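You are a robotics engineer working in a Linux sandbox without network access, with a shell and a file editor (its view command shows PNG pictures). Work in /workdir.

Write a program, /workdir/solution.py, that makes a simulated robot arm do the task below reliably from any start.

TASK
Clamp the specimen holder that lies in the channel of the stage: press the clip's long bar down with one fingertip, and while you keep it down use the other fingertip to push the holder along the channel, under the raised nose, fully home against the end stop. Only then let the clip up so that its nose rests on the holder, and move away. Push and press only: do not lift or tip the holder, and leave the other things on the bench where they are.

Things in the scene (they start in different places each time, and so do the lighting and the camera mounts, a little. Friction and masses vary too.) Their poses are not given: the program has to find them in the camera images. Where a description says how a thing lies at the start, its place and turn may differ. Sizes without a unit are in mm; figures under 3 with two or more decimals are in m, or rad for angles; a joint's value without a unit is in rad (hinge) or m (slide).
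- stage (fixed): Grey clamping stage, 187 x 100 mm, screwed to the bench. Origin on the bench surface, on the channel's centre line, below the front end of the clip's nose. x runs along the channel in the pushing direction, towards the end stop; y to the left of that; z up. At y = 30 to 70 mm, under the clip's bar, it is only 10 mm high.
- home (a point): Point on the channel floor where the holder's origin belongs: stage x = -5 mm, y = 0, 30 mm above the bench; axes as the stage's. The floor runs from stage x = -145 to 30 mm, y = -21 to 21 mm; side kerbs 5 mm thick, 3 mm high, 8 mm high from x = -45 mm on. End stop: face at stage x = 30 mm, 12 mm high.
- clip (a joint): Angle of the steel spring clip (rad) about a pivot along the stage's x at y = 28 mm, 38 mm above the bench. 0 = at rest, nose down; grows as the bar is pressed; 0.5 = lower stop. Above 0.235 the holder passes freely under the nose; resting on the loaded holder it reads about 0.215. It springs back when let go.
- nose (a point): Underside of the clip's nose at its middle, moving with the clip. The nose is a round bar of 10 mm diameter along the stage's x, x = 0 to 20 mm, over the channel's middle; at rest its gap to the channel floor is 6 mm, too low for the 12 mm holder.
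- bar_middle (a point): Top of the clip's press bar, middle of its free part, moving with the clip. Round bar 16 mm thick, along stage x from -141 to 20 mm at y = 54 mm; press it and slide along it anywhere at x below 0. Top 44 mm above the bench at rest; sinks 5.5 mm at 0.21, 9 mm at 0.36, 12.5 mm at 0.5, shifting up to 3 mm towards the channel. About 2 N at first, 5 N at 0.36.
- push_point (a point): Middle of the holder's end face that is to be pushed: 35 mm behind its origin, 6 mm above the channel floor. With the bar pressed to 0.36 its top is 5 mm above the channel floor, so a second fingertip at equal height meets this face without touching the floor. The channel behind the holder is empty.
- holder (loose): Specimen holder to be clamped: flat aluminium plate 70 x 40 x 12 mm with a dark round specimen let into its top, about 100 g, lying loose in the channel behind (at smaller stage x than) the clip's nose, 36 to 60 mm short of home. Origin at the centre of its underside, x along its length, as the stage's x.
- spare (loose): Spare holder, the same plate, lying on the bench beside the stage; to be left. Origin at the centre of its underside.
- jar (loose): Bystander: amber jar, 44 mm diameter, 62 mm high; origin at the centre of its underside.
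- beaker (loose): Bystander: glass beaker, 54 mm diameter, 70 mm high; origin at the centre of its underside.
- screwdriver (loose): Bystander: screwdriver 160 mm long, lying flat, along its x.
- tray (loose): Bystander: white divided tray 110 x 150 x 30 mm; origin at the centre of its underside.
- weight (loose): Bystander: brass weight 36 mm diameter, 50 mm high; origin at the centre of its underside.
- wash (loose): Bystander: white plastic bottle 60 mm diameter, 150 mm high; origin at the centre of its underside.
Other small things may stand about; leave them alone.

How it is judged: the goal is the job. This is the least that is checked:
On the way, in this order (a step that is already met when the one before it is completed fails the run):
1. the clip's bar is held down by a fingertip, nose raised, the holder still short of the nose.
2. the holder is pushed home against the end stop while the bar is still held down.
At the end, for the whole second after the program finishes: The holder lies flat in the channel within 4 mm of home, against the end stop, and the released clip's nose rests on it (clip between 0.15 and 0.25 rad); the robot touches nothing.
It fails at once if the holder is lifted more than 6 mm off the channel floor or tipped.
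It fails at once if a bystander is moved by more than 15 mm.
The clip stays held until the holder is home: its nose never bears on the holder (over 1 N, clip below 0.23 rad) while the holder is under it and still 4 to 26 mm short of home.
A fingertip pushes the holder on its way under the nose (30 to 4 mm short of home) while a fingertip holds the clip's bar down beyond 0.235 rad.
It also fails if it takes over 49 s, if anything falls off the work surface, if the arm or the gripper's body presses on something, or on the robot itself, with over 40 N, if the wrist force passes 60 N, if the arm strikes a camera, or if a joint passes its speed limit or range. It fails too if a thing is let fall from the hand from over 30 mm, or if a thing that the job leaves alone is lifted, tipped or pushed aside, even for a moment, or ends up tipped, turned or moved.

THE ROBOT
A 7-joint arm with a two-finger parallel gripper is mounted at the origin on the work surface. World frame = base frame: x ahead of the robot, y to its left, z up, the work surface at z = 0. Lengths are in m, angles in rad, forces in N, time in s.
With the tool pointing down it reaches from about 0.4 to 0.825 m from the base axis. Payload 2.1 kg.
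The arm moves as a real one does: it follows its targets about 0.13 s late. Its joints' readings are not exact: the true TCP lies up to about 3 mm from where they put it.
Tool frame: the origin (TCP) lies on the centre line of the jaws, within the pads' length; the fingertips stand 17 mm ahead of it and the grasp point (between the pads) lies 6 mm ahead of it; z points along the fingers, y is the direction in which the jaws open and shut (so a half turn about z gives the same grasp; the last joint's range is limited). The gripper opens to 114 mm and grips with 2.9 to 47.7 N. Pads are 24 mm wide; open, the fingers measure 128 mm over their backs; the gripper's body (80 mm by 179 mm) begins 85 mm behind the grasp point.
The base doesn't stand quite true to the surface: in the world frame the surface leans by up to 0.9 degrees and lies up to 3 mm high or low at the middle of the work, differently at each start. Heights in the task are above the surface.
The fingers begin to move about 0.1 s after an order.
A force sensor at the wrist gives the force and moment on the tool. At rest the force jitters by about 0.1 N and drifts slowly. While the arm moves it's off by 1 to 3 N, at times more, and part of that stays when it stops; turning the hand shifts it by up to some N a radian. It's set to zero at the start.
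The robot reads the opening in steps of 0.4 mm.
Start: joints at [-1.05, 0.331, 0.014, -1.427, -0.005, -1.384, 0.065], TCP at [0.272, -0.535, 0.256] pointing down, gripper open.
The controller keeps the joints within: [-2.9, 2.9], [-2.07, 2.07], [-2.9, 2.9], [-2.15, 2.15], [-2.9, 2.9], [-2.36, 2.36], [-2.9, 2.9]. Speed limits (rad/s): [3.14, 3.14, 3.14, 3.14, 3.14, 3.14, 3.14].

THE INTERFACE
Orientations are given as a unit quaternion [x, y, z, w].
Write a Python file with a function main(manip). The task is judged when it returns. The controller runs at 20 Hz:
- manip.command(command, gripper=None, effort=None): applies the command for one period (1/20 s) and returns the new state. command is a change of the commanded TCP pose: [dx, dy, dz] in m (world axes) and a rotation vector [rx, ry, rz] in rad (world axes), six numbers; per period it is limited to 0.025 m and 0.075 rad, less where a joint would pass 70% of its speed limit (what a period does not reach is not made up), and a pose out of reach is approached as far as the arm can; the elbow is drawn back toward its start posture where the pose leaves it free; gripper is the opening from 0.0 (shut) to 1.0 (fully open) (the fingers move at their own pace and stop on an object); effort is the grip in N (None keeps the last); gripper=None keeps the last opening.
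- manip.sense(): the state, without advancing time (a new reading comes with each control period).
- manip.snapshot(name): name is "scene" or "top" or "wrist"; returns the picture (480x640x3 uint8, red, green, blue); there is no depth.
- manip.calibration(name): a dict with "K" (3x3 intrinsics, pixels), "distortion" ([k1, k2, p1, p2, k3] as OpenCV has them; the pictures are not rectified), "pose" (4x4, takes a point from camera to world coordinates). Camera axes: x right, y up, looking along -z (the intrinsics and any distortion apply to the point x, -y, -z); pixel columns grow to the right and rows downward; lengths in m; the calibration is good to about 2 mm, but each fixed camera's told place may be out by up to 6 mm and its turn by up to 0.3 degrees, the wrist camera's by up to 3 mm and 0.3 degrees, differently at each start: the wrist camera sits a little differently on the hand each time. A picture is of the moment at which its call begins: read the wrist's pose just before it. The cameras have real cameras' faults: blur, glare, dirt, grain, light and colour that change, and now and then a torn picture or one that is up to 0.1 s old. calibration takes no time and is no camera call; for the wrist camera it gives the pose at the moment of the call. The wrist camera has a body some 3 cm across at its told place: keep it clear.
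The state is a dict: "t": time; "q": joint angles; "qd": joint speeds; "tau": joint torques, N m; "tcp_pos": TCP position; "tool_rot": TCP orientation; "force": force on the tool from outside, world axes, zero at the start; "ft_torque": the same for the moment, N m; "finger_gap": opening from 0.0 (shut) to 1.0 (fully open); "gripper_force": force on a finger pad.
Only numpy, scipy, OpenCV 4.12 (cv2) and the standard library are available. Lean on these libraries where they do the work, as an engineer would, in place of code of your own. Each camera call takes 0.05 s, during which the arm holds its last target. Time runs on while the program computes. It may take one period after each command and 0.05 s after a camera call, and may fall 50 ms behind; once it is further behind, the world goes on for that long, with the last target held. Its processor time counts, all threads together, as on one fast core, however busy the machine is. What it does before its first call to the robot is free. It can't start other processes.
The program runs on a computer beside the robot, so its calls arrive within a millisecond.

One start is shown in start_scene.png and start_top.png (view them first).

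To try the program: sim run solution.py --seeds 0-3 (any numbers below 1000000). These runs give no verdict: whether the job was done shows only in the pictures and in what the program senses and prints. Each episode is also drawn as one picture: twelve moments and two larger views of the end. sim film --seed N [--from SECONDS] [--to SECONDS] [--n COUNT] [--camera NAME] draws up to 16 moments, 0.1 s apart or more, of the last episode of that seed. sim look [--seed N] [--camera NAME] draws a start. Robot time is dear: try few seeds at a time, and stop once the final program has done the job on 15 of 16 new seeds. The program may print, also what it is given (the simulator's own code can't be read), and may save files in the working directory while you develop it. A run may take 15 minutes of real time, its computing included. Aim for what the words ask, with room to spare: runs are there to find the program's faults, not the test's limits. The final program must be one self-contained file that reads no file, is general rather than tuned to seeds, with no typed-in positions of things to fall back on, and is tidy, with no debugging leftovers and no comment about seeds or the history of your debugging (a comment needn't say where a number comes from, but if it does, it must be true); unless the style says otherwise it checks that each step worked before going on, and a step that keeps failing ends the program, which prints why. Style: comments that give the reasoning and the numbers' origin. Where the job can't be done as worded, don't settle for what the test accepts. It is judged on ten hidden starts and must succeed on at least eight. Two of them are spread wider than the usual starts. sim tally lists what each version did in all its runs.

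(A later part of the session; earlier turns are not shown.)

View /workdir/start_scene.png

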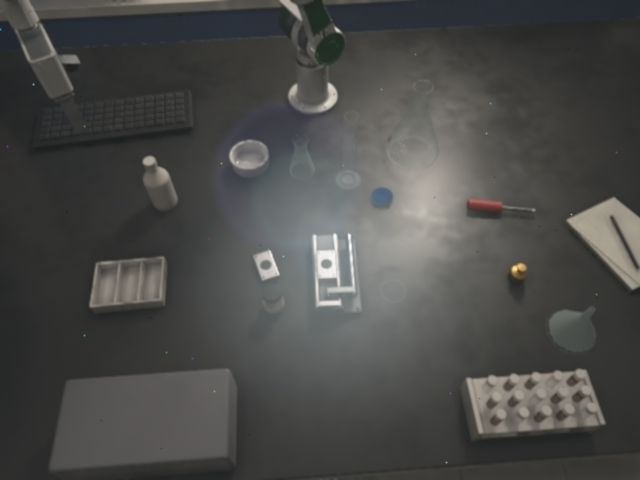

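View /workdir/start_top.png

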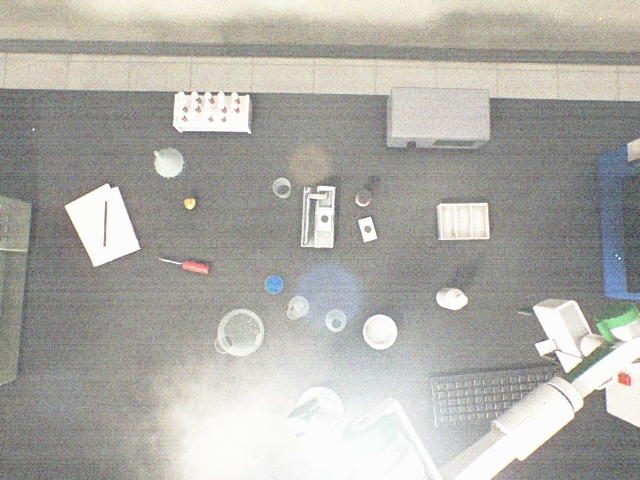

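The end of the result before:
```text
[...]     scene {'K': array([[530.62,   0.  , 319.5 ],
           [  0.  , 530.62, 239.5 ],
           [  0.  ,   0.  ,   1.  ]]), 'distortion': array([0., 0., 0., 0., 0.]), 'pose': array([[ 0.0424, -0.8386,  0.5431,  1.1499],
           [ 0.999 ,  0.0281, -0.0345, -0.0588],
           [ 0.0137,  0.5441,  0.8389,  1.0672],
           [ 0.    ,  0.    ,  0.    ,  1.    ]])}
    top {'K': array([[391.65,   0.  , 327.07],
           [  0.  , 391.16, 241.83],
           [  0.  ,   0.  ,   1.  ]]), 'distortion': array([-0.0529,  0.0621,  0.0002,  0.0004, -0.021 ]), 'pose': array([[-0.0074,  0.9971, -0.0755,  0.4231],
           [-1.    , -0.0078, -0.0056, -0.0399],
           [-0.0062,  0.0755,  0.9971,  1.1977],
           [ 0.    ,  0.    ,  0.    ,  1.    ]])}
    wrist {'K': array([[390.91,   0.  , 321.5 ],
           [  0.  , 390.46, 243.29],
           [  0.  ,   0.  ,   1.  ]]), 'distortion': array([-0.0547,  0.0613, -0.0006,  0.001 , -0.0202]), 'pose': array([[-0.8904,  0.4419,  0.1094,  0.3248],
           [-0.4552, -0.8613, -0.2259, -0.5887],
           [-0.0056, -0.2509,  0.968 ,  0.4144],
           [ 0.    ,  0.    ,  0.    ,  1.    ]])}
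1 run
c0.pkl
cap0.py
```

```bash
cd /workdir; cat > dev/u.py <<'E'
import numpy as np, cv2, pickle
np.set_printoptions(precision=4,suppress=True,linewidth=150)
def proj(c,P):
    T=c['pose']; p=(np.asarray(P,float)-T[:3,3])@T[:3,:3]*[1,-1,-1]
    return cv2.projectPoints(p.reshape(-1,1,3),np.zeros(3),np.zeros(3),c['K'],c['distortion'])[0].reshape(-1,2)
def back(c,uv,z):
    n=cv2.undistortPoints(np.array(uv,float).reshape(-1,1,2),c['K'],c['distortion']).reshape(-1,2)
    d=np.c_[n[:,0],-n[:,1],-np.ones(len(n))]@c['pose'][:3,:3].T; o=c['pose'][:3,3]
    return o+d*((z-o[2])/d[:,2])[:,None]
def ortho(c,im,x0,x1,y0,y1,z,res):
    X,Y=np.meshgrid(np.arange(x0,x1,res),np.arange(y1,y0,-res))
    uv=proj(c,np.c_[X.ravel(),Y.ravel(),np.full(X.size,z)]).astype(np.float32).reshape(*X.shape,2)
    return cv2.remap(im,uv,None,cv2.INTER_CUBIC)
E
cd dev; python3 -c "
from u import *
d=pickle.load(open('c0.pkl','rb'))
print(back(d['scene'][0],[(287,287),(298,252),(275,322)],0.04))
o=[ortho(d[n][0],np.mean(d[n][1],0).astype('uint8'),0.2,0.9,-0.35,0.35,0.035,0.001) for n in ('scene','top')]
cv2.imwrite('a.png',np.hstack(o)[...,::-1])
"
```

View /workdir/dev/a.png

```text
[[ 0.6057 -0.0926  0.04  ]
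 [ 0.517  -0.0668  0.04  ]
 [ 0.6874 -0.1184  0.04  ]]
```

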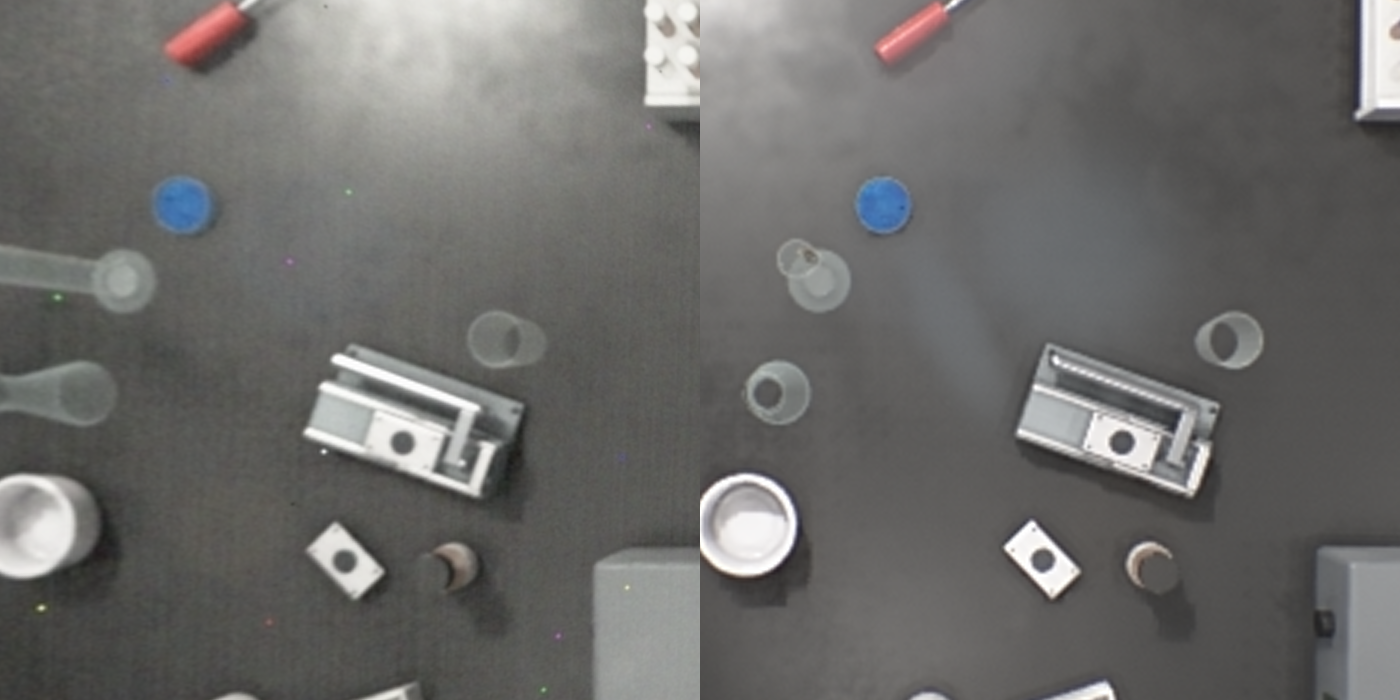

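```bash
cd /workdir; cat > dev/cap1.py <<'E'
import numpy as np, pickle, cv2, time
from scipy.spatial.transform import Rotation as R
np.set_printoptions(precision=4,suppress=True)
def main(m):
    s=m.sense(); P=[s['tcp_pos'].copy(),R.from_quat(s['tool_rot'])]
    def go(p,r,v=0.25,g=None):
        dp=np.array(p)-P[0]; dr=(r*P[1].inv()).as_rotvec()
        n=int(max(np.linalg.norm(dp)/v,np.linalg.norm(dr)/0.7,0.3)*1.5*20)
        u=np.diff((1-np.cos(np.linspace(0,np.pi,n+1)))/2)
        for k in u: m.command(np.r_[dp*k,dr*k],g)
        P[0]=np.array(p);P[1]=r
        for i in range(10): s=m.command(np.zeros(6))
        print(s['t'],s['tcp_pos']-P[0],(R.from_quat(s['tool_rot'])*r.inv()).as_rotvec(),s['force'],s['q'],s['finger_gap'])
    out=[]
    def shot():
        c=m.calibration('wrist'); out.append((c,[m.snapshot('wrist') for _ in range(3)],m.sense()))
    yaw=np.radians(-18); Rz=R.from_euler('z',yaw); down=Rz*R.from_euler('x',np.pi)
    H=np.array([0.603,-0.092,0])
    go(H+[0,0,0.27],down); shot()
    go(H+Rz.apply([-0.02,0.025,0.15]),down); shot()
    go(H+Rz.apply([-0.02,0.025,0.09]),down); shot()
    go(H+Rz.apply([-0.06,0.025,0.09]),down,g=0.42); shot()
    go(H+Rz.apply([-0.02,-0.06,0.12]),down,g=1); shot()
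    go(H+Rz.apply([-0.02,0.11,0.12]),down); shot()
    go(H+Rz.apply([-0.02,0.025,0.12]),R.from_euler('z',1.5)*down); shot()
    go(H+Rz.apply([-0.02,0.025,0.12]),R.from_euler('z',1.5)*down,g=0);go(H+Rz.apply([-0.02,0.025,0.12]),R.from_euler('z',1.5)*down,g=0); shot()
    pickle.dump(out,open('/workdir/dev/c1.pkl','wb'))
E
sim run dev/cap1.py --seeds 0; cd dev; python3 -c "
from u import *
d=pickle.load(open('c1.pkl','rb'))
o=[np.median(x[1],0).astype('uint8')[...,::-1] for x in d]
cv2.imwrite('a.png',np.vstack([np.hstack(o[:2]),np.hstack(o[2:4])]))
cv2.imwrite('b.png',np.vstack([np.hstack(o[4:6]),np.hstack(o[6:8])]))
"
```

View /workdir/dev/a.png

View /workdir/dev/b.png

```text
seed 0: ran (17.5 s)
  peaks (forces smoothed over 0.04 s; joint_speed as a share of its limit): {'wrist_N': 1.47, 'joint_speed': 0.25}
  printed:
    3.75 [-0.0029 -0.0035  0.0022] [-0.0067 -0.0025 -0.0029] [-1.5856 -0.1891 -0.3858] [-0.2581  0.3112  0.2197 -1.4142 -0.0742 -1.4208  0.2793] 1.0014091949973578
    5.1 [-0.003  -0.0034  0.0022] [-0.0065 -0.0027 -0.0031] [-1.6913 -0.2035 -0.398 ] [-0.1474  0.3601  0.1326 -1.624  -0.058  -1.1581  0.3172] 1.0014091949973578
    6.2 [-0.0033 -0.0033  0.0019] [-0.0065 -0.0021 -0.0027] [-1.2308 -0.1368  0.0227] [-0.1102  0.4235  0.0855 -1.6821 -0.0483 -1.0355  0.3092] 1.0014091949973578
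    7.3 [-0.0029 -0.0033  0.0022] [-0.0065 -0.003  -0.0028] [-1.2287 -0.09   -0.2476] [-0.0605  0.3584  0.0437 -1.7794 -0.0259 -1.0011  0.3113] 0.42059186189889025
    8.5 [-0.0026 -0.0029  0.002 ] [-0.0053 -0.0033 -0.0008] [-1.2276 -0.1063 -0.0869] [-0.1906  0.3842  0.0042 -1.6676 -0.007  -1.0856  0.1315] 1.0014091949973578
    10.15 [-0.0028 -0.0036  0.0022] [-0.0066 -0.0028 -0.0037] [-1.3772 -0.0944 -0.0883] [ 0.0504  0.442   0.0514 -1.5795 -0.0321 -1.1186  0.4288] 1.0014091949973578
    14.0 [-0.0043 -0.0033  0.002 ] [ 0.0021 -0.0053 -0.0023] [-2.0448 -2.3022  0.1686] [-0.1463  0.3846  0.1251 -1.6623 -0.0502 -1.0928 -1.1909] 1.0014091949973578
    15.1 [-0.0028 -0.0033  0.0021] [ 0.0023 -0.0065 -0.0026] [-1.864  -2.6256 -0.1251] [-0.1149  0.3917  0.085  -1.6522 -0.0337 -1.0927 -1.2042] 0.043394398449885505
    16.05 [-0.0028 -0.0032  0.0022] [ 0.0023 -0.0067 -0.0026] [-2.0889 -2.7599 -0.2368] [-0.0933  0.3957  0.057  -1.6472 -0.0219 -1.0927 -1.2139] 0.0033380306499911925
seed 0 drawn, picture: /workdir/pics/film_2_0.png
1 run
```

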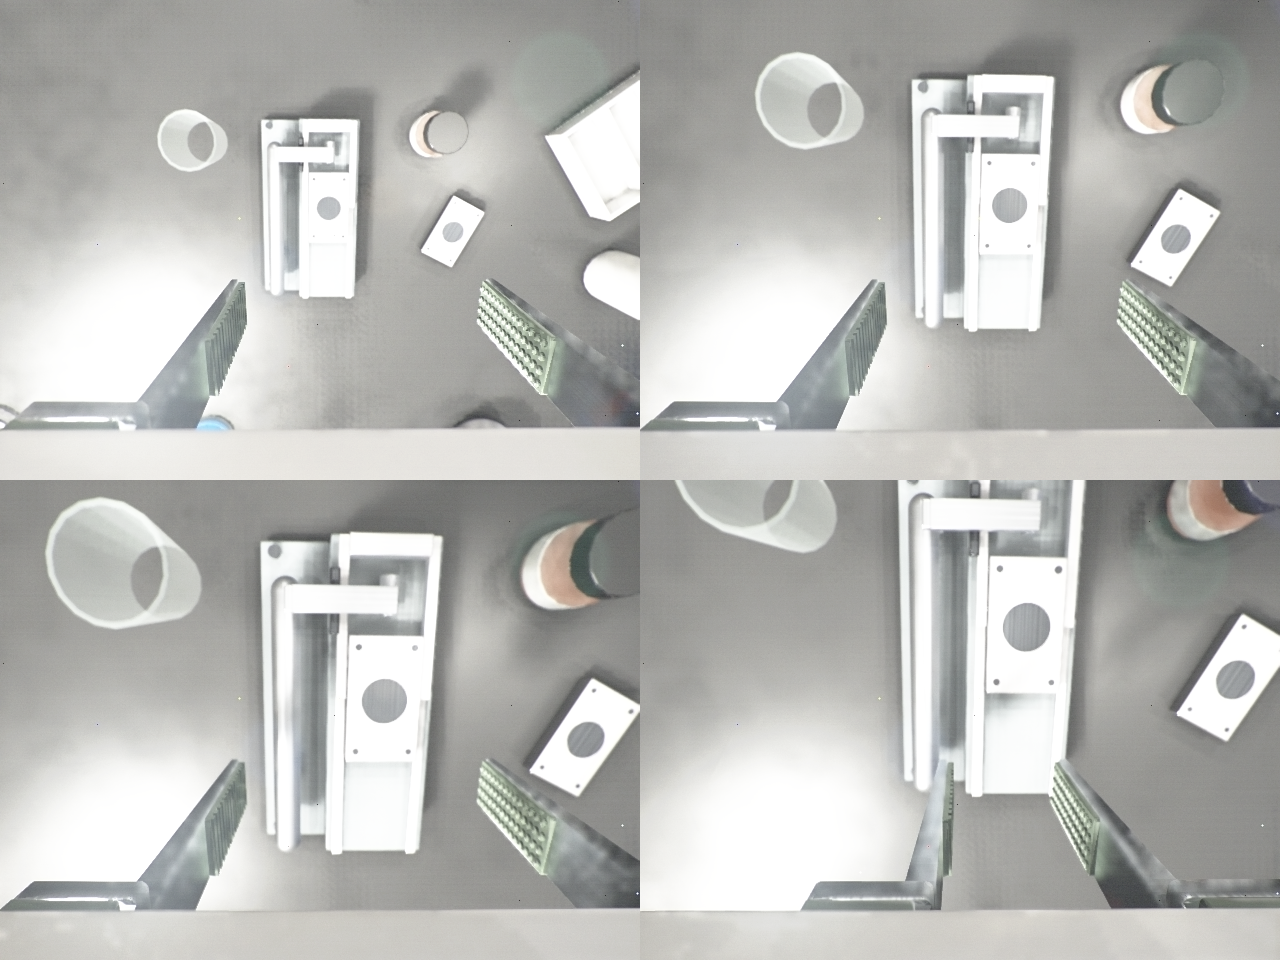

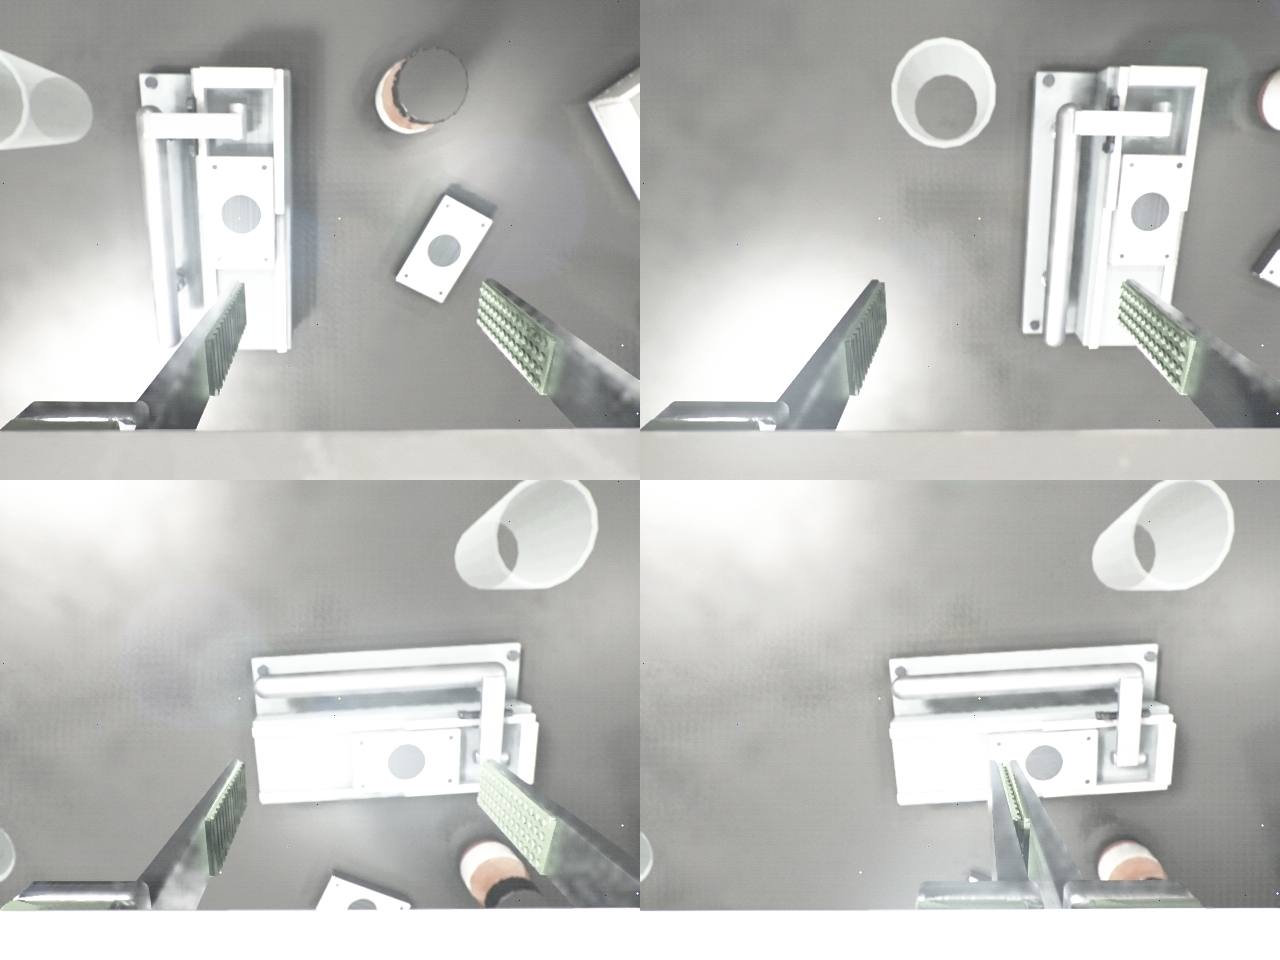

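```bash
cd /workdir/dev; python3 -c "
from u import *
d=pickle.load(open('c1.pkl','rb'))
def g(i,r0,r1,c0,c1,k):
    im=np.mean(d[i][1],0)[r0:r1,c0:c1,::-1]
    return cv2.resize((255*(im/255)**2.5).astype('uint8'),None,fx=k,fy=k,interpolation=cv2.INTER_CUBIC)
cv2.imwrite('a.png',np.hstack([g(2,40,390,245,455,3),g(4,40,390,125,305,3),g(5,40,390,370,580,3)]))
cv2.imwrite('b.png',np.vstack([g(6,150,350,230,560,4),g(3,260,420,230,560,4)]))
"
```

View /workdir/dev/a.png

View /workdir/dev/b.png

View /workdir/pics/film_2_0.png

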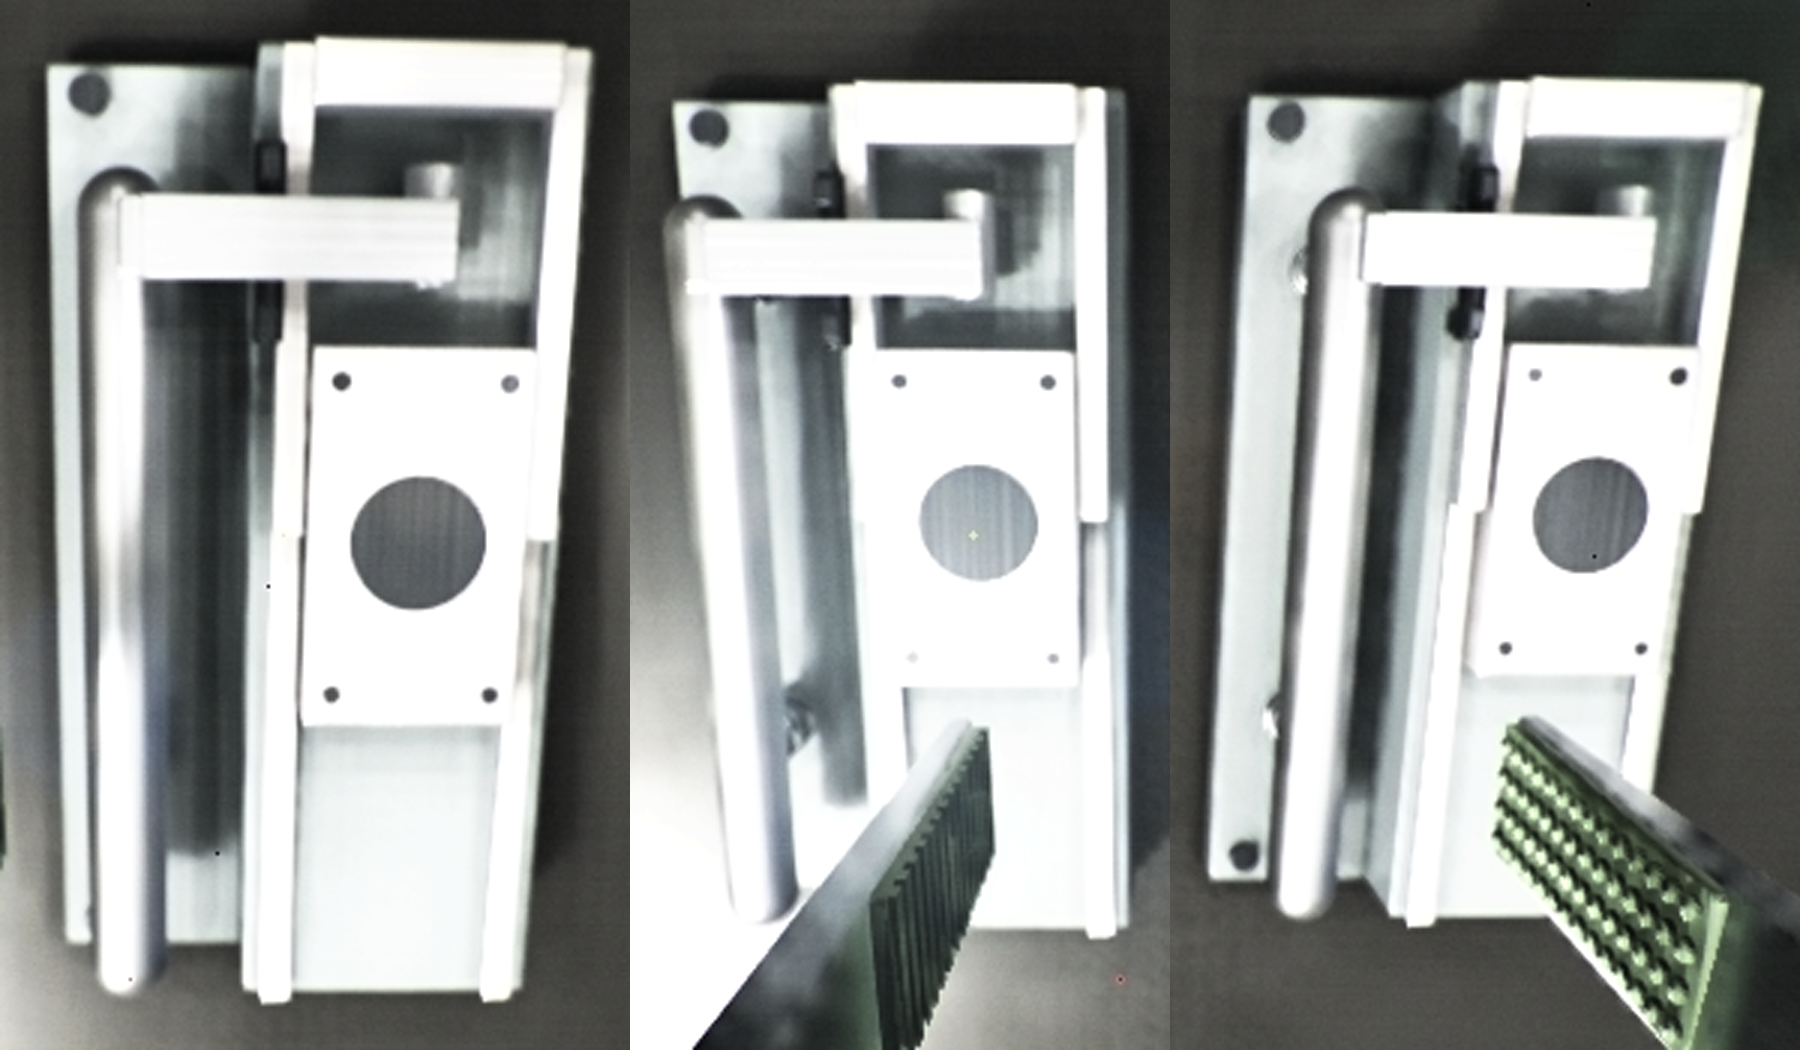

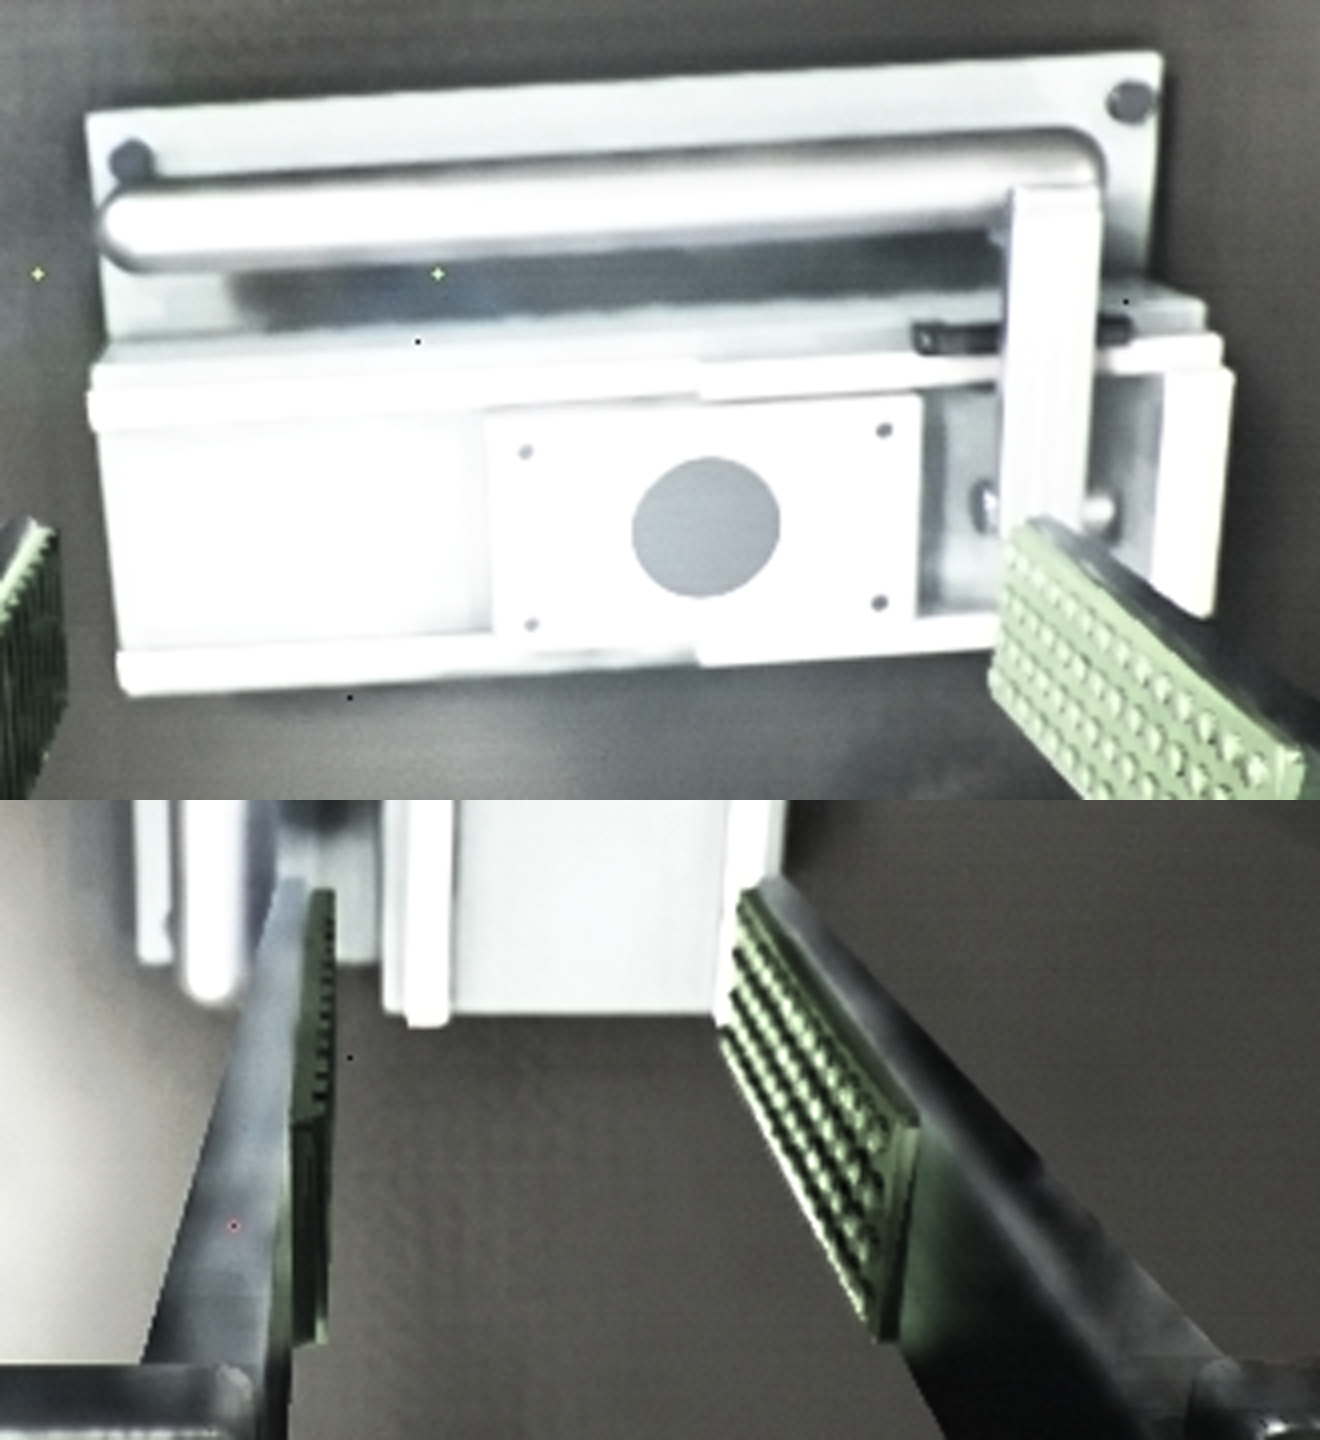

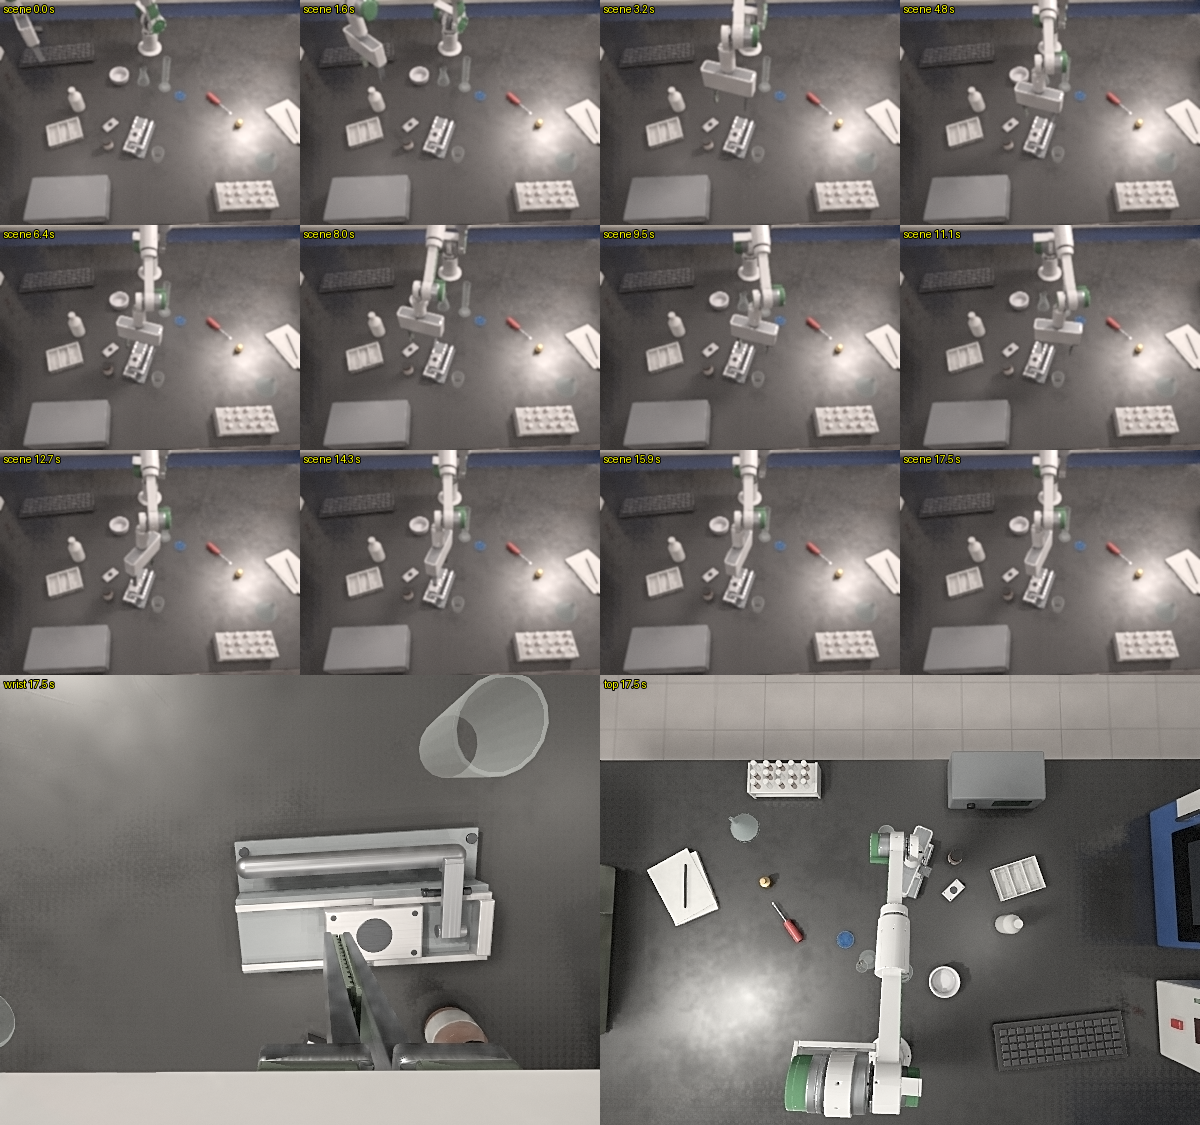

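```bash
cd /workdir/dev; cat > tri.py <<'E'
from u import *
from scipy.spatial.transform import Rotation as R
from scipy.optimize import least_squares
d=pickle.load(open('c1.pkl','rb'))
for c,_,s in d:
    T=np.eye(4);T[:3,:3]=R.from_quat(s['tool_rot']).as_matrix();T[:3,3]=s['tcp_pos']
    X=np.linalg.inv(T)@c['pose']; print(X[:3,3],R.from_matrix(X[:3,:3]).as_rotvec())
F=dict(screw=[(89,93),(708,129),(1286,121)],platef=[(48,66),(673,101),(1250,96)],disc=[(418,543),(978,522),(1590,514)],
FL=[(341,381),(899,381),(1535,374)],FR=[(510,383),(1047,382),(1678,376)],BL=[(331,694),(912,657),(1505,648)],BR=[(489,694),(1053,658),(1640,648)],
stopFL=[(317,38),(855,81),(1531,77)],stopBR=[(558,107),(1075,144),(1738,138)],armFR=[(458,199),(980,220),(1654,215)],armBR=[(456,281),(980,296),(1650,286)],armFL=[(140,194),(706,219),(1368,211)],
kerbL=[(260,1003),None,(1407,926)],kerbR=[(511,1001),(1115,937),None],plater=[(67,943),None,(1209,879)],bodyRL=[(243,990),None,(1390,915)],bodyRR=[(521,990),(1128,926),None],barend=[(130,996),(762,922),(1305,919)],
hFR=[(536,349),(1075,352),(1697,346)],hBL=[(303,725),None,(1476,676)],stepR=[(540,541),(1094,521),(1692,513)],discL=[(350,543),(919,522),(1533,514)],discR=[(486,543),(1038,522),(1648,514)],bodyFL=[(259,44),None,(1465,83)])
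V=[(2,0,245),(4,630,125),(5,1170,370)]
P={}
for k,v in F.items():
    f=lambda p:np.concatenate([proj(d[i][0],[p])[0]-[c0+(q[0]-o+.5)/3-.5,40+(q[1]+.5)/3-.5] for (i,o,c0),q in zip(V,v) if q])
    r=least_squares(f,[.6,-.1,.03]);P[k]=(r.x,np.abs(r.fun).max())
e=P['platef'][0]-P['plater'][0]; yaw=np.arctan2(e[1],e[0]);print(np.degrees(yaw)); Rz=R.from_euler('z',-yaw)
o=Rz.apply(P['platef'][0])-[.042,.07,.01]
print(Rz.inv().apply(o))
for k,(p,e) in P.items(): print(k,((Rz.apply(p)-o)*1000).round(1),round(e,2))
E
python3 tri.py
```

```text
[ 0.073  -0.0195 -0.1613] [2.0888 2.0892 0.2615]
[ 0.0732 -0.0196 -0.1618] [2.0894 2.0898 0.261 ]
[ 0.0732 -0.0197 -0.1617] [2.0895 2.0895 0.2611]
[ 0.0731 -0.0197 -0.1612] [2.0888 2.0888 0.2618]
[ 0.073  -0.0189 -0.1613] [2.0888 2.0898 0.2624]
[ 0.073  -0.0196 -0.1613] [2.0886 2.0893 0.2615]
[ 0.0728 -0.0197 -0.1605] [2.0891 2.089  0.2618]
[ 0.0729 -0.0196 -0.1613] [2.089  2.0889 0.2617]
-18.8618536377271
[ 0.6571 -0.1034  0.0005]
screw [36.6 62.1 11.6] 1.19
platef [42. 70. 10.] 0.42
disc [-44.7  -0.5  42. ] 1.08
FL [-15.9  14.6  42.1] 1.03
FR [-15.8 -15.5  41.5] 0.98
BL [-73.9  14.6  42.5] 1.1
BR [-74.  -15.5  41.5] 1.14
stopFL [41.  20.8 40.3] 1.11
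stopBR [ 30.5 -21.3  40. ] 1.56
armFR [15.  -3.6 46.1] 0.99
armBR [ 1.3 -3.6 48.2] 1.8
armFL [15.3 50.9 42.1] 1.92
kerbL [-145.5   26.2   33.2] 0.8
kerbR [-145.8  -27.4   32.9] 0.54
plater [-144.9   70.    10.4] 0.7
bodyRL [-143.8   29.8   31. ] 0.78
bodyRR [-144.8  -30.2   29.9] 0.2
barend [-139.    53.1   41.5] 0.6
hFR [ -9.9 -20.7  37.5] 1.02
hBL [-80.8  19.3  39.8] 0.47
stepR [-44.8 -24.2  38.4] 1.02
discL [-44.8  11.9  42.2] 1.07
discR [-44.6 -13.   41.8] 1.08
bodyFL [42.4 29.6 28.1] 0.23
```

```bash
cd /workdir; for s in $(seq 4 15); do for c in scene top; do f=$(sim look --seed $s --camera $c | awk '{print $2}'); cp $f dev/L_${c}_$s.png; done; done; cd dev; python3 -c "
import cv2,numpy as np
a=[cv2.imread(f'L_scene_{s}.png')[170:390,200:460] for s in range(4,16)]
b=[cv2.resize(cv2.imread(f'L_top_{s}.png')[130:295,220:415],(260,220)) for s in range(4,16)]
cv2.imwrite('a.png',np.vstack([np.hstack(a[:6]),np.hstack(b[:6]),np.hstack(a[6:]),np.hstack(b[6:])]))"
```

View /workdir/dev/a.png

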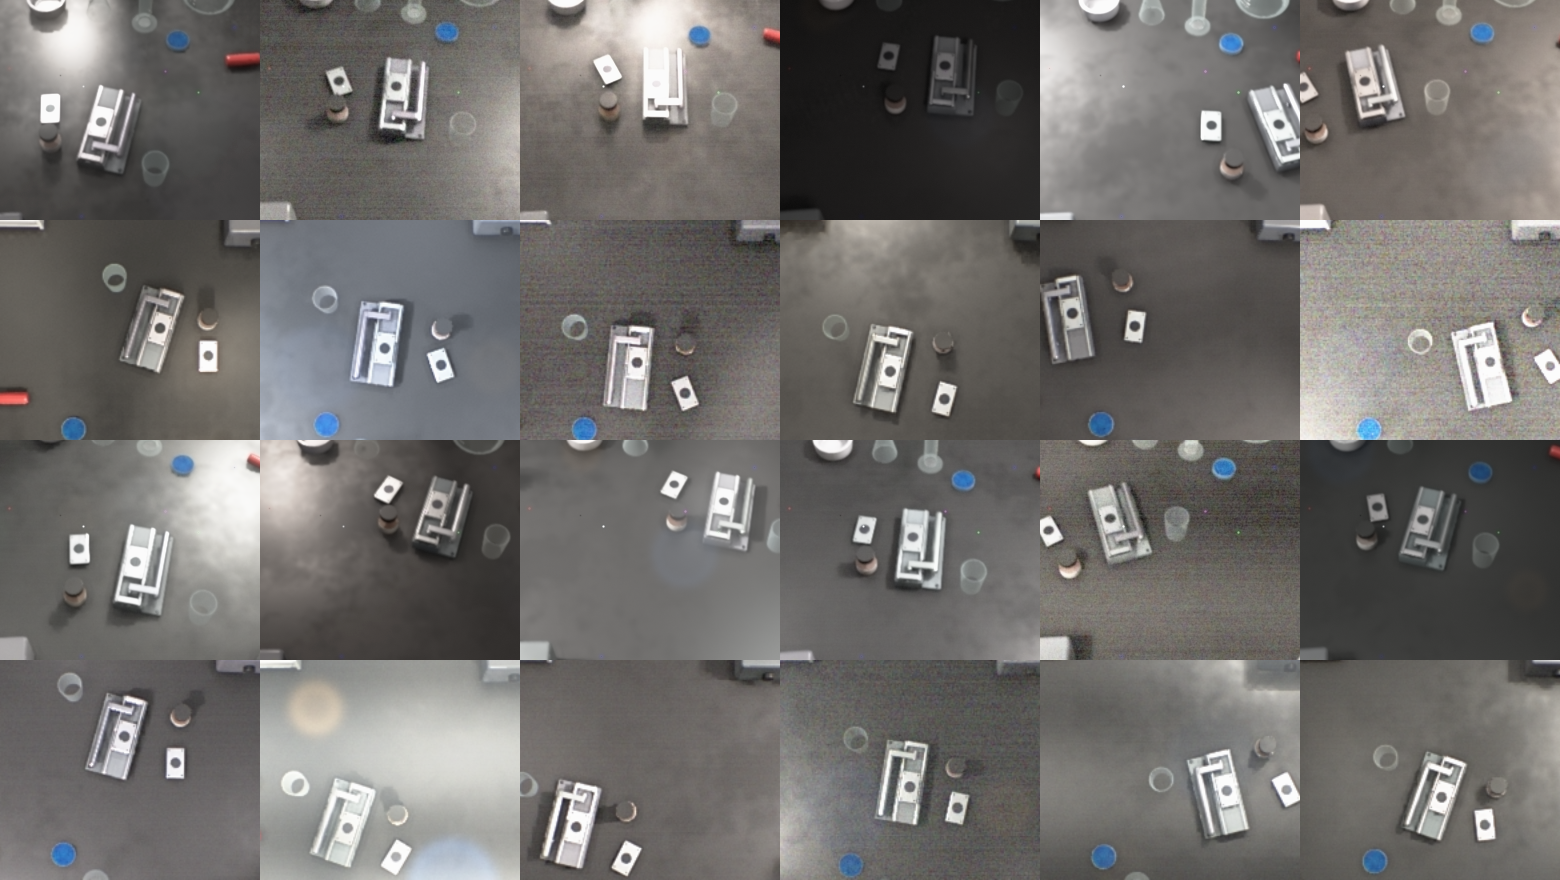

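```bash
cd /workdir; cat > solution.py <<'E'
"""Clamp the specimen holder: one fingertip holds the clip's bar down, the other pushes.

The jaws are opened so that one fingertip stands over the bar and the other over the channel.
Pressing the bar and pushing the holder are then one motion of the hand: down, along, up.

Sight gives the stage's place and turn. Touch gives the two things that sight cannot give to
a millimetre: the height (the clip's lower stop) and the end of the push (the end stop).

Lengths are in m unless marked as mm. Stage dimensions are the task's, except those marked
"measured", which were triangulated from wrist camera pictures.
"""
from dataclasses import dataclass

import cv2
import numpy as np
from scipy.ndimage import map_coordinates
from scipy.optimize import minimize
from scipy.spatial.transform import Rotation

cv2.setNumThreads(1)  # all threads' time is charged, so more of them gain nothing

MM = 1e-3
PERIOD = 0.05

# Stage and holder, in the stage's frame.
HOME_X = -5 * MM
HOLDER_HALF = 35 * MM
HOLDER_TOP = 42 * MM                 # floor 30 mm + holder 12 mm
HOLDER_START = (-75 * MM, -35 * MM)  # 36 to 60 mm short of home, with slack at both ends
DISC_RADIUS = 12.5 * MM              # measured
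BAR_Y = 52 * MM                      # 54 mm at rest, 51 mm fully pressed
BAR_TOP = 44 * MM
BAR_BOTTOMED = 31.5 * MM             # the bar's top with the clip on its lower stop

# Hand.
TIP_AHEAD = 17 * MM
PAD_HALF = 12 * MM
FINGER = 7 * MM                      # (128 mm over the backs - 114 mm opening) / 2
FULL_OPENING = 114 * MM
HAND_Y = BAR_Y / 2                   # midway between the channel's centre line and the bar
WORK_OPENING = (BAR_Y - FINGER) / FULL_OPENING

# Fingertip heights above the bench.
TRAVEL_HEIGHT = 0.26                 # 110 mm above the bottle, the tallest listed thing
LOOK_HEIGHT = 0.10                   # the whole stage is in view, between the open fingers
HOVER_HEIGHT = BAR_TOP + 10 * MM     # the height by sight may be some 5 mm out
# The nose clears the holder from 6.2 mm of the bar's 12.5 mm travel on (0.235 rad). Holding
# it 3 mm off its stop is the middle of that range; the bench's lean takes up to 1.3 mm of it.
OFF_THE_STOP = 3 * MM

ATTEMPTS = 3


class StepFailed(Exception):
    """A step's check did not pass; the message says why."""


# ----------------------------------------------------------------------------- edge models

def edges(*lines, step=4.0):
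    """Rows (x, y, z, nx, ny) along level lines (x0, y0, x1, y1, z), given in mm.

    Each line runs with its brighter side on the left, and the normal points to that side.
    """
    rows = []
    for x0, y0, x1, y1, z in lines:
        length = np.hypot(x1 - x0, y1 - y0)
        count = max(2, round(length / step))
        for share in (np.arange(count) + 0.5) / count:
            rows.append([(x0 + share * (x1 - x0)) * MM, (y0 + share * (y1 - y0)) * MM, z * MM,
                         (y0 - y1) / length, (x1 - x0) / length])
    return np.array(rows)


def dark_circle(x, y, radius, count):
    """Edge rows round a dark spot in the holder's top."""
    turn = np.linspace(0, 2 * np.pi, count, endpoint=False)
    nx, ny = np.cos(turn), np.sin(turn)
    return np.c_[x + radius * nx, y + radius * ny, np.full(count, HOLDER_TOP), nx, ny]


# The stage is brighter than the bench, and its raised parts are brighter than their shadows.
STAGE_EDGES = edges(
    (42, 70, -145, 70, 10), (42, 34, 42, 70, 10), (-145, 70, -145, 34, 10),  # low plate
    (-145, -30, 42, -30, 30), (-145, 21, -145, -21, 30),                     # channel's block
    (42, -21, 42, 21, 42), (30, 21, 30, -21, 42),                            # end stop
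    (16, 6, 16, 44, 47), (2, 44, 2, 6, 47),                                  # clip's arm, measured
    (-135, 47, -5, 47, 38))                                                  # bar's inner flank
DISC_EDGES = dark_circle(0, 0, DISC_RADIUS, 24)
# The four 3 mm corner holes (measured) and the end faces still show if glare hides the disc.
HOLDER_EDGES = np.vstack(
    [DISC_EDGES, edges((35, -18, 35, 18, 42), (-35, 18, -35, -18, 42))]
    + [dark_circle(x * MM, y * MM, 1.6 * MM, 4) for x in (-29, 29) for y in (-15, 15)])


@dataclass
class Stage:
    """Where the stage and the holder in it were seen, and how well the edges matched."""
    origin: np.ndarray
    yaw: float
    holder_x: float
    match: float

    def to_world(self, x, y, z):
        return self.origin + Rotation.from_euler("z", self.yaw).apply([x, y, z])

    def to_stage(self, point):
        return Rotation.from_euler("z", -self.yaw).apply(point - self.origin)

    def hand_turn(self):
        """Fingers down and the jaws across the channel, the camera on the end stop's side."""
        return Rotation.from_euler("xz", [np.pi, self.yaw])


# ----------------------------------------------------------------------------------- sight

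class PlanView:
    """A picture redrawn on the level plane of the holder's top, as if seen from above.

    A level edge at another height keeps its direction in it and only shifts along the line
    of sight, so one edge model serves every camera.
    """

    def __init__(self, shot, centre, half_size, pixel):
        grey, calibration = shot
        pose = calibration["pose"]
        self.eye, self.pixel = pose[:3, 3], pixel
        self.corner = np.asarray(centre[:2]) - half_size
        to_world = np.array([[pixel, 0, self.corner[0] - self.eye[0]],
                             [0, pixel, self.corner[1] - self.eye[1]],
                             [0, 0, HOLDER_TOP - self.eye[2]]])
        to_ray = np.diag([1, -1, -1]) @ pose[:3, :3].T @ to_world
        size = (round(2 * half_size / pixel),) * 2
        maps = cv2.initUndistortRectifyMap(calibration["K"], calibration["distortion"],
                                           np.linalg.inv(to_ray), np.eye(3), size, cv2.CV_32FC1)
        self.image = cv2.remap(grey, *maps, cv2.INTER_LINEAR, borderMode=cv2.BORDER_REPLICATE)
        self.focus(pixel)

    def focus(self, blur):
        """Take gradients at this scale, relative to the local contrast: exposure drops out."""
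        sigma = blur / self.pixel
        smooth = cv2.GaussianBlur(self.image, (0, 0), sigma)
        gx, gy = (cv2.Sobel(smooth, cv2.CV_32F, *order) for order in ((1, 0), (0, 1)))
        strength = cv2.magnitude(gx, gy)
        # The median term keeps the bench's grain from being raised to the level of an edge.
        contrast = cv2.GaussianBlur(strength, (0, 0), 2 * sigma) + 2 * np.median(strength) + 1e-3
        self.gx, self.gy = gx / contrast, gy / contrast

    def match(self, model, x, y, z, yaw):
        """Mean gradient across the model's edges, for poses given as broadcastable arrays."""
        x, y, z, yaw = (np.asarray(v)[..., None] for v in np.broadcast_arrays(x, y, z, yaw))
        px, py, pz, nx, ny = model.T
        c, s = np.cos(yaw), np.sin(yaw)
        scale = (self.eye[2] - HOLDER_TOP) / (self.eye[2] - pz - z)
        col = self.eye[0] + (x + c * px - s * py - self.eye[0]) * scale - self.corner[0]
        row = self.eye[1] + (y + s * px + c * py - self.eye[1]) * scale - self.corner[1]
        at = np.array([row, col]) / self.pixel
        gx, gy = (map_coordinates(g, at, order=1) for g in (self.gx, self.gy))
        return (gx * (c * nx - s * ny) + gy * (s * nx + c * ny)).mean(axis=-1)

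    def discs(self, count):
        """The places most like a dark disc on a bright plate, which looks alike at any turn."""
        reach = round(18 * MM / self.pixel)  # just inside the plate's half width
        radius = np.hypot(*np.mgrid[-reach:reach + 1, -reach:reach + 1]) * self.pixel
        template = np.clip((radius - DISC_RADIUS) / (4 * MM), -0.5, 0.5).astype(np.float32)
        likeness = cv2.matchTemplate(self.image, template, cv2.TM_CCOEFF_NORMED)
        likeness[likeness < cv2.dilate(likeness, np.ones((reach, reach), np.uint8))] = -1
        best = np.argsort(likeness, axis=None)[::-1][:count]
        rows, cols = np.unravel_index(best, likeness.shape)
        return self.corner + (np.c_[cols, rows] + reach) * self.pixel


def take_shot(manip, camera):
    """The median of three pictures, which drops a torn one and some grain. The arm is at rest."""
    calibrations, frames = [], []
    for _ in range(3):
        calibrations.append(manip.calibration(camera))
        frames.append(cv2.cvtColor(manip.snapshot(camera), cv2.COLOR_RGB2GRAY))
    pose = np.mean([c["pose"] for c in calibrations], axis=0)
    return np.median(frames, axis=0).astype(np.float32), {**calibrations[0], "pose": pose}


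def search_stage(shot, centre, half_size):
    """Candidates for the stage: round each likely disc, try every turn and every holder place.

    The spare holder has the same disc, but no stage round it, and so matches badly.
    """
    view = PlanView(shot, centre, half_size, 2 * MM)
    yaw, holder_x = np.meshgrid(np.radians(np.arange(-180, 180, 3)),
                                np.arange(*HOLDER_START, 3 * MM))
    found = []
    for disc_x, disc_y in view.discs(6):
        x, y = disc_x - holder_x * np.cos(yaw), disc_y - holder_x * np.sin(yaw)
        match = view.match(STAGE_EDGES[::2], x, y, 0, yaw)
        i = np.unravel_index(match.argmax(), match.shape)
        found.append(Stage(np.array([x[i], y[i], 0]), yaw[i], holder_x[i], match[i]))
    return found


def find_holder(view, stage, model, x_range):
    """The holder's x in the channel and its match; y is searched too, for its 1 mm of play."""
    along, across = np.meshgrid(np.arange(*x_range, 0.25 * MM), np.linspace(-2 * MM, 2 * MM, 9))
    c, s = np.cos(stage.yaw), np.sin(stage.yaw)
    x, y, z = stage.origin
    match = view.match(model, x + c * along - s * across, y + s * along + c * across, z, stage.yaw)
    return along.flat[match.argmax()], match.max()


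def refine_stage(shot, guess):
    """Fit place, height and turn to a close wrist picture, from coarse edges to fine."""
    view = PlanView(shot, guess.to_world(-0.05, 0.02, 0), 0.14, 0.7 * MM)  # about the middle
    # Start from the best of a grid that covers the fixed cameras' and the wrist's errors.
    view.focus(2 * MM)
    shift = np.arange(-24, 25, 3) * MM
    grid = np.meshgrid(guess.origin[0] + shift, guess.origin[1] + shift, 0.0,
                       guess.yaw + np.radians([-6, -4, -2, 0, 2, 4, 6]))
    best = view.match(STAGE_EDGES, *grid).argmax()
    pose = np.array([axis.flat[best] for axis in grid])
    for blur in (2 * MM, 1.2 * MM, 0.7 * MM):
        view.focus(blur)
        # These steps in x, y, z and yaw each move the stage's ends by about one blur width.
        simplex = np.vstack([pose, pose + blur * np.diag([1, 1, 3, 10])])
        fit = minimize(lambda p: -view.match(STAGE_EDGES, *p), pose, method="Nelder-Mead",
                       options={"initial_simplex": simplex, "xatol": 1e-4, "fatol": 1e-3})
        pose = fit.x
    stage = Stage(pose[:3], pose[3], guess.holder_x, -fit.fun)
    stage.holder_x, holder_match = find_holder(view, stage, HOLDER_EDGES, HOLDER_START)
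    return stage, holder_match
E
cd dev; cat > t1.py <<'E'
import sys,time; sys.path.insert(0,'..')
from u import *
import solution as S
d0=pickle.load(open('c0.pkl','rb'))
for s in range(4,16):
    for n in ('scene','top'):
        g=cv2.imread(f'L_{n}_{s}.png',0).astype('f4'); t=time.time()
        f=sorted(S.search_stage((g,d0[n][0]),(0.5,0),0.5),key=lambda s:-s.match)
        print(s,n,f[0].origin,round(np.degrees(f[0].yaw)),round(f[0].holder_x*1e3),[round(float(x.match),2) for x in f[:3]],round(time.time()-t,2))
d=pickle.load(open('c1.pkl','rb'))
for c,ims,st in d:
    g=cv2.cvtColor(np.median(ims,0).astype('u1'),cv2.COLOR_RGB2GRAY).astype('f4');t=time.time()
    r,h=S.refine_stage((g,c),S.Stage(np.array([.665,-.11,0]),-.28,-.05,0)); print(r.origin,np.degrees(r.yaw).round(2),round(r.holder_x*1e3,1),round(r.match,2),round(h,2),round(time.time()-t,2))
E
python3 t1.py
```

```text
4 scene [ 0.6637 -0.0788  0.    ] -18 -48 [1.07, 0.41, 0.41] 0.09
4 top [ 0.6497 -0.0868  0.    ] -18 -48 [1.13, 0.28, 0.26] 0.08
5 scene [0.5956 0.0111 0.    ] -6 -66 [0.93, 0.34, 0.31] 0.08
5 top [ 0.6202 -0.0019  0.    ] -9 -63 [1.26, 0.35, 0.24] 0.08
6 scene [0.86   0.3261 0.    ] -177 -36 [0.41, 0.35, 0.3] 0.08
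6 top [0.5668 0.0219 0.    ] -6 -39 [1.17, 0.35, 0.25] 0.08
7 scene [0.5377 0.0817 0.    ] -6 -60 [0.74, 0.51, 0.43] 0.08
7 top [0.5638 0.0281 0.    ] -12 -57 [1.32, 0.42, 0.38] 0.08
8 scene [0.6771 0.2427 0.    ] 12 -42 [1.01, 0.35, 0.34] 0.08
8 top [0.6815 0.2226 0.    ] 9 -42 [1.13, 0.29, 0.25] 0.08
9 scene [ 0.559 -0.132  0.   ] 12 -48 [1.1, 0.41, 0.38] 0.08
9 top [ 0.572  -0.1286  0.    ] 12 -45 [1.1, 0.5, 0.22] 0.08
10 scene [ 0.6713 -0.0012  0.    ] -15 -51 [1.05, 0.45, 0.44] 0.08
10 top [ 0.7253 -0.0052  0.    ] -15 -51 [1.21, 0.46, 0.22] 0.08
11 scene [0.5328 0.0954 0.    ] -21 -63 [1.19, 0.47, 0.4] 0.08
11 top [0.5271 0.0715 0.    ] -18 -60 [1.08, 0.34, 0.29] 0.08
12 scene [0.5231 0.1652 0.    ] -15 -57 [1.26, 0.56, 0.49] 0.08
12 top [0.5298 0.1481 0.    ] -12 -57 [1.17, 0.46, 0.23] 0.08
13 scene [0.6202 0.0001 0.    ] -9 -63 [1.23, 0.42, 0.19] 0.07
13 top [ 0.6242 -0.0139  0.    ] -9 -63 [0.98, 0.38, 0.32] 0.08
14 scene [ 0.5553 -0.1188  0.    ] 15 -51 [0.82, 0.29, 0.27] 0.09
14 top [ 0.6019 -0.1194  0.    ] 12 -51 [1.29, 0.37, 0.21] 0.09
15 scene [ 0.5605 -0.0278  0.    ] -18 -51 [1.06, 0.41, 0.34] 0.08
15 top [ 0.5856 -0.0483  0.    ] -21 -51 [1.06, 0.59, 0.28] 0.08
[ 0.6569 -0.1018  0.0017] -18.87 -44.2 1.23 1.11 0.07
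[ 0.657  -0.1026  0.0001] -18.84 -44.5 1.26 1.39 0.06
[ 0.6567 -0.103   0.0004] -18.92 -44.5 1.22 1.45 0.06
[ 0.6568 -0.1027 -0.0003] -18.65 -44.5 0.94 1.48 0.06
[ 0.6571 -0.0994 -0.0006] -18.92 -44.2 1.06 0.62 0.06
[ 0.6565 -0.1034  0.0007] -19.4 -43.7 1.17 1.37 0.06
[ 0.6574 -0.1059  0.0003] -19.01 -44.2 1.2 1.15 0.06
[ 0.6573 -0.1058  0.0007] -19.02 -44.2 1.25 1.04 0.06
```

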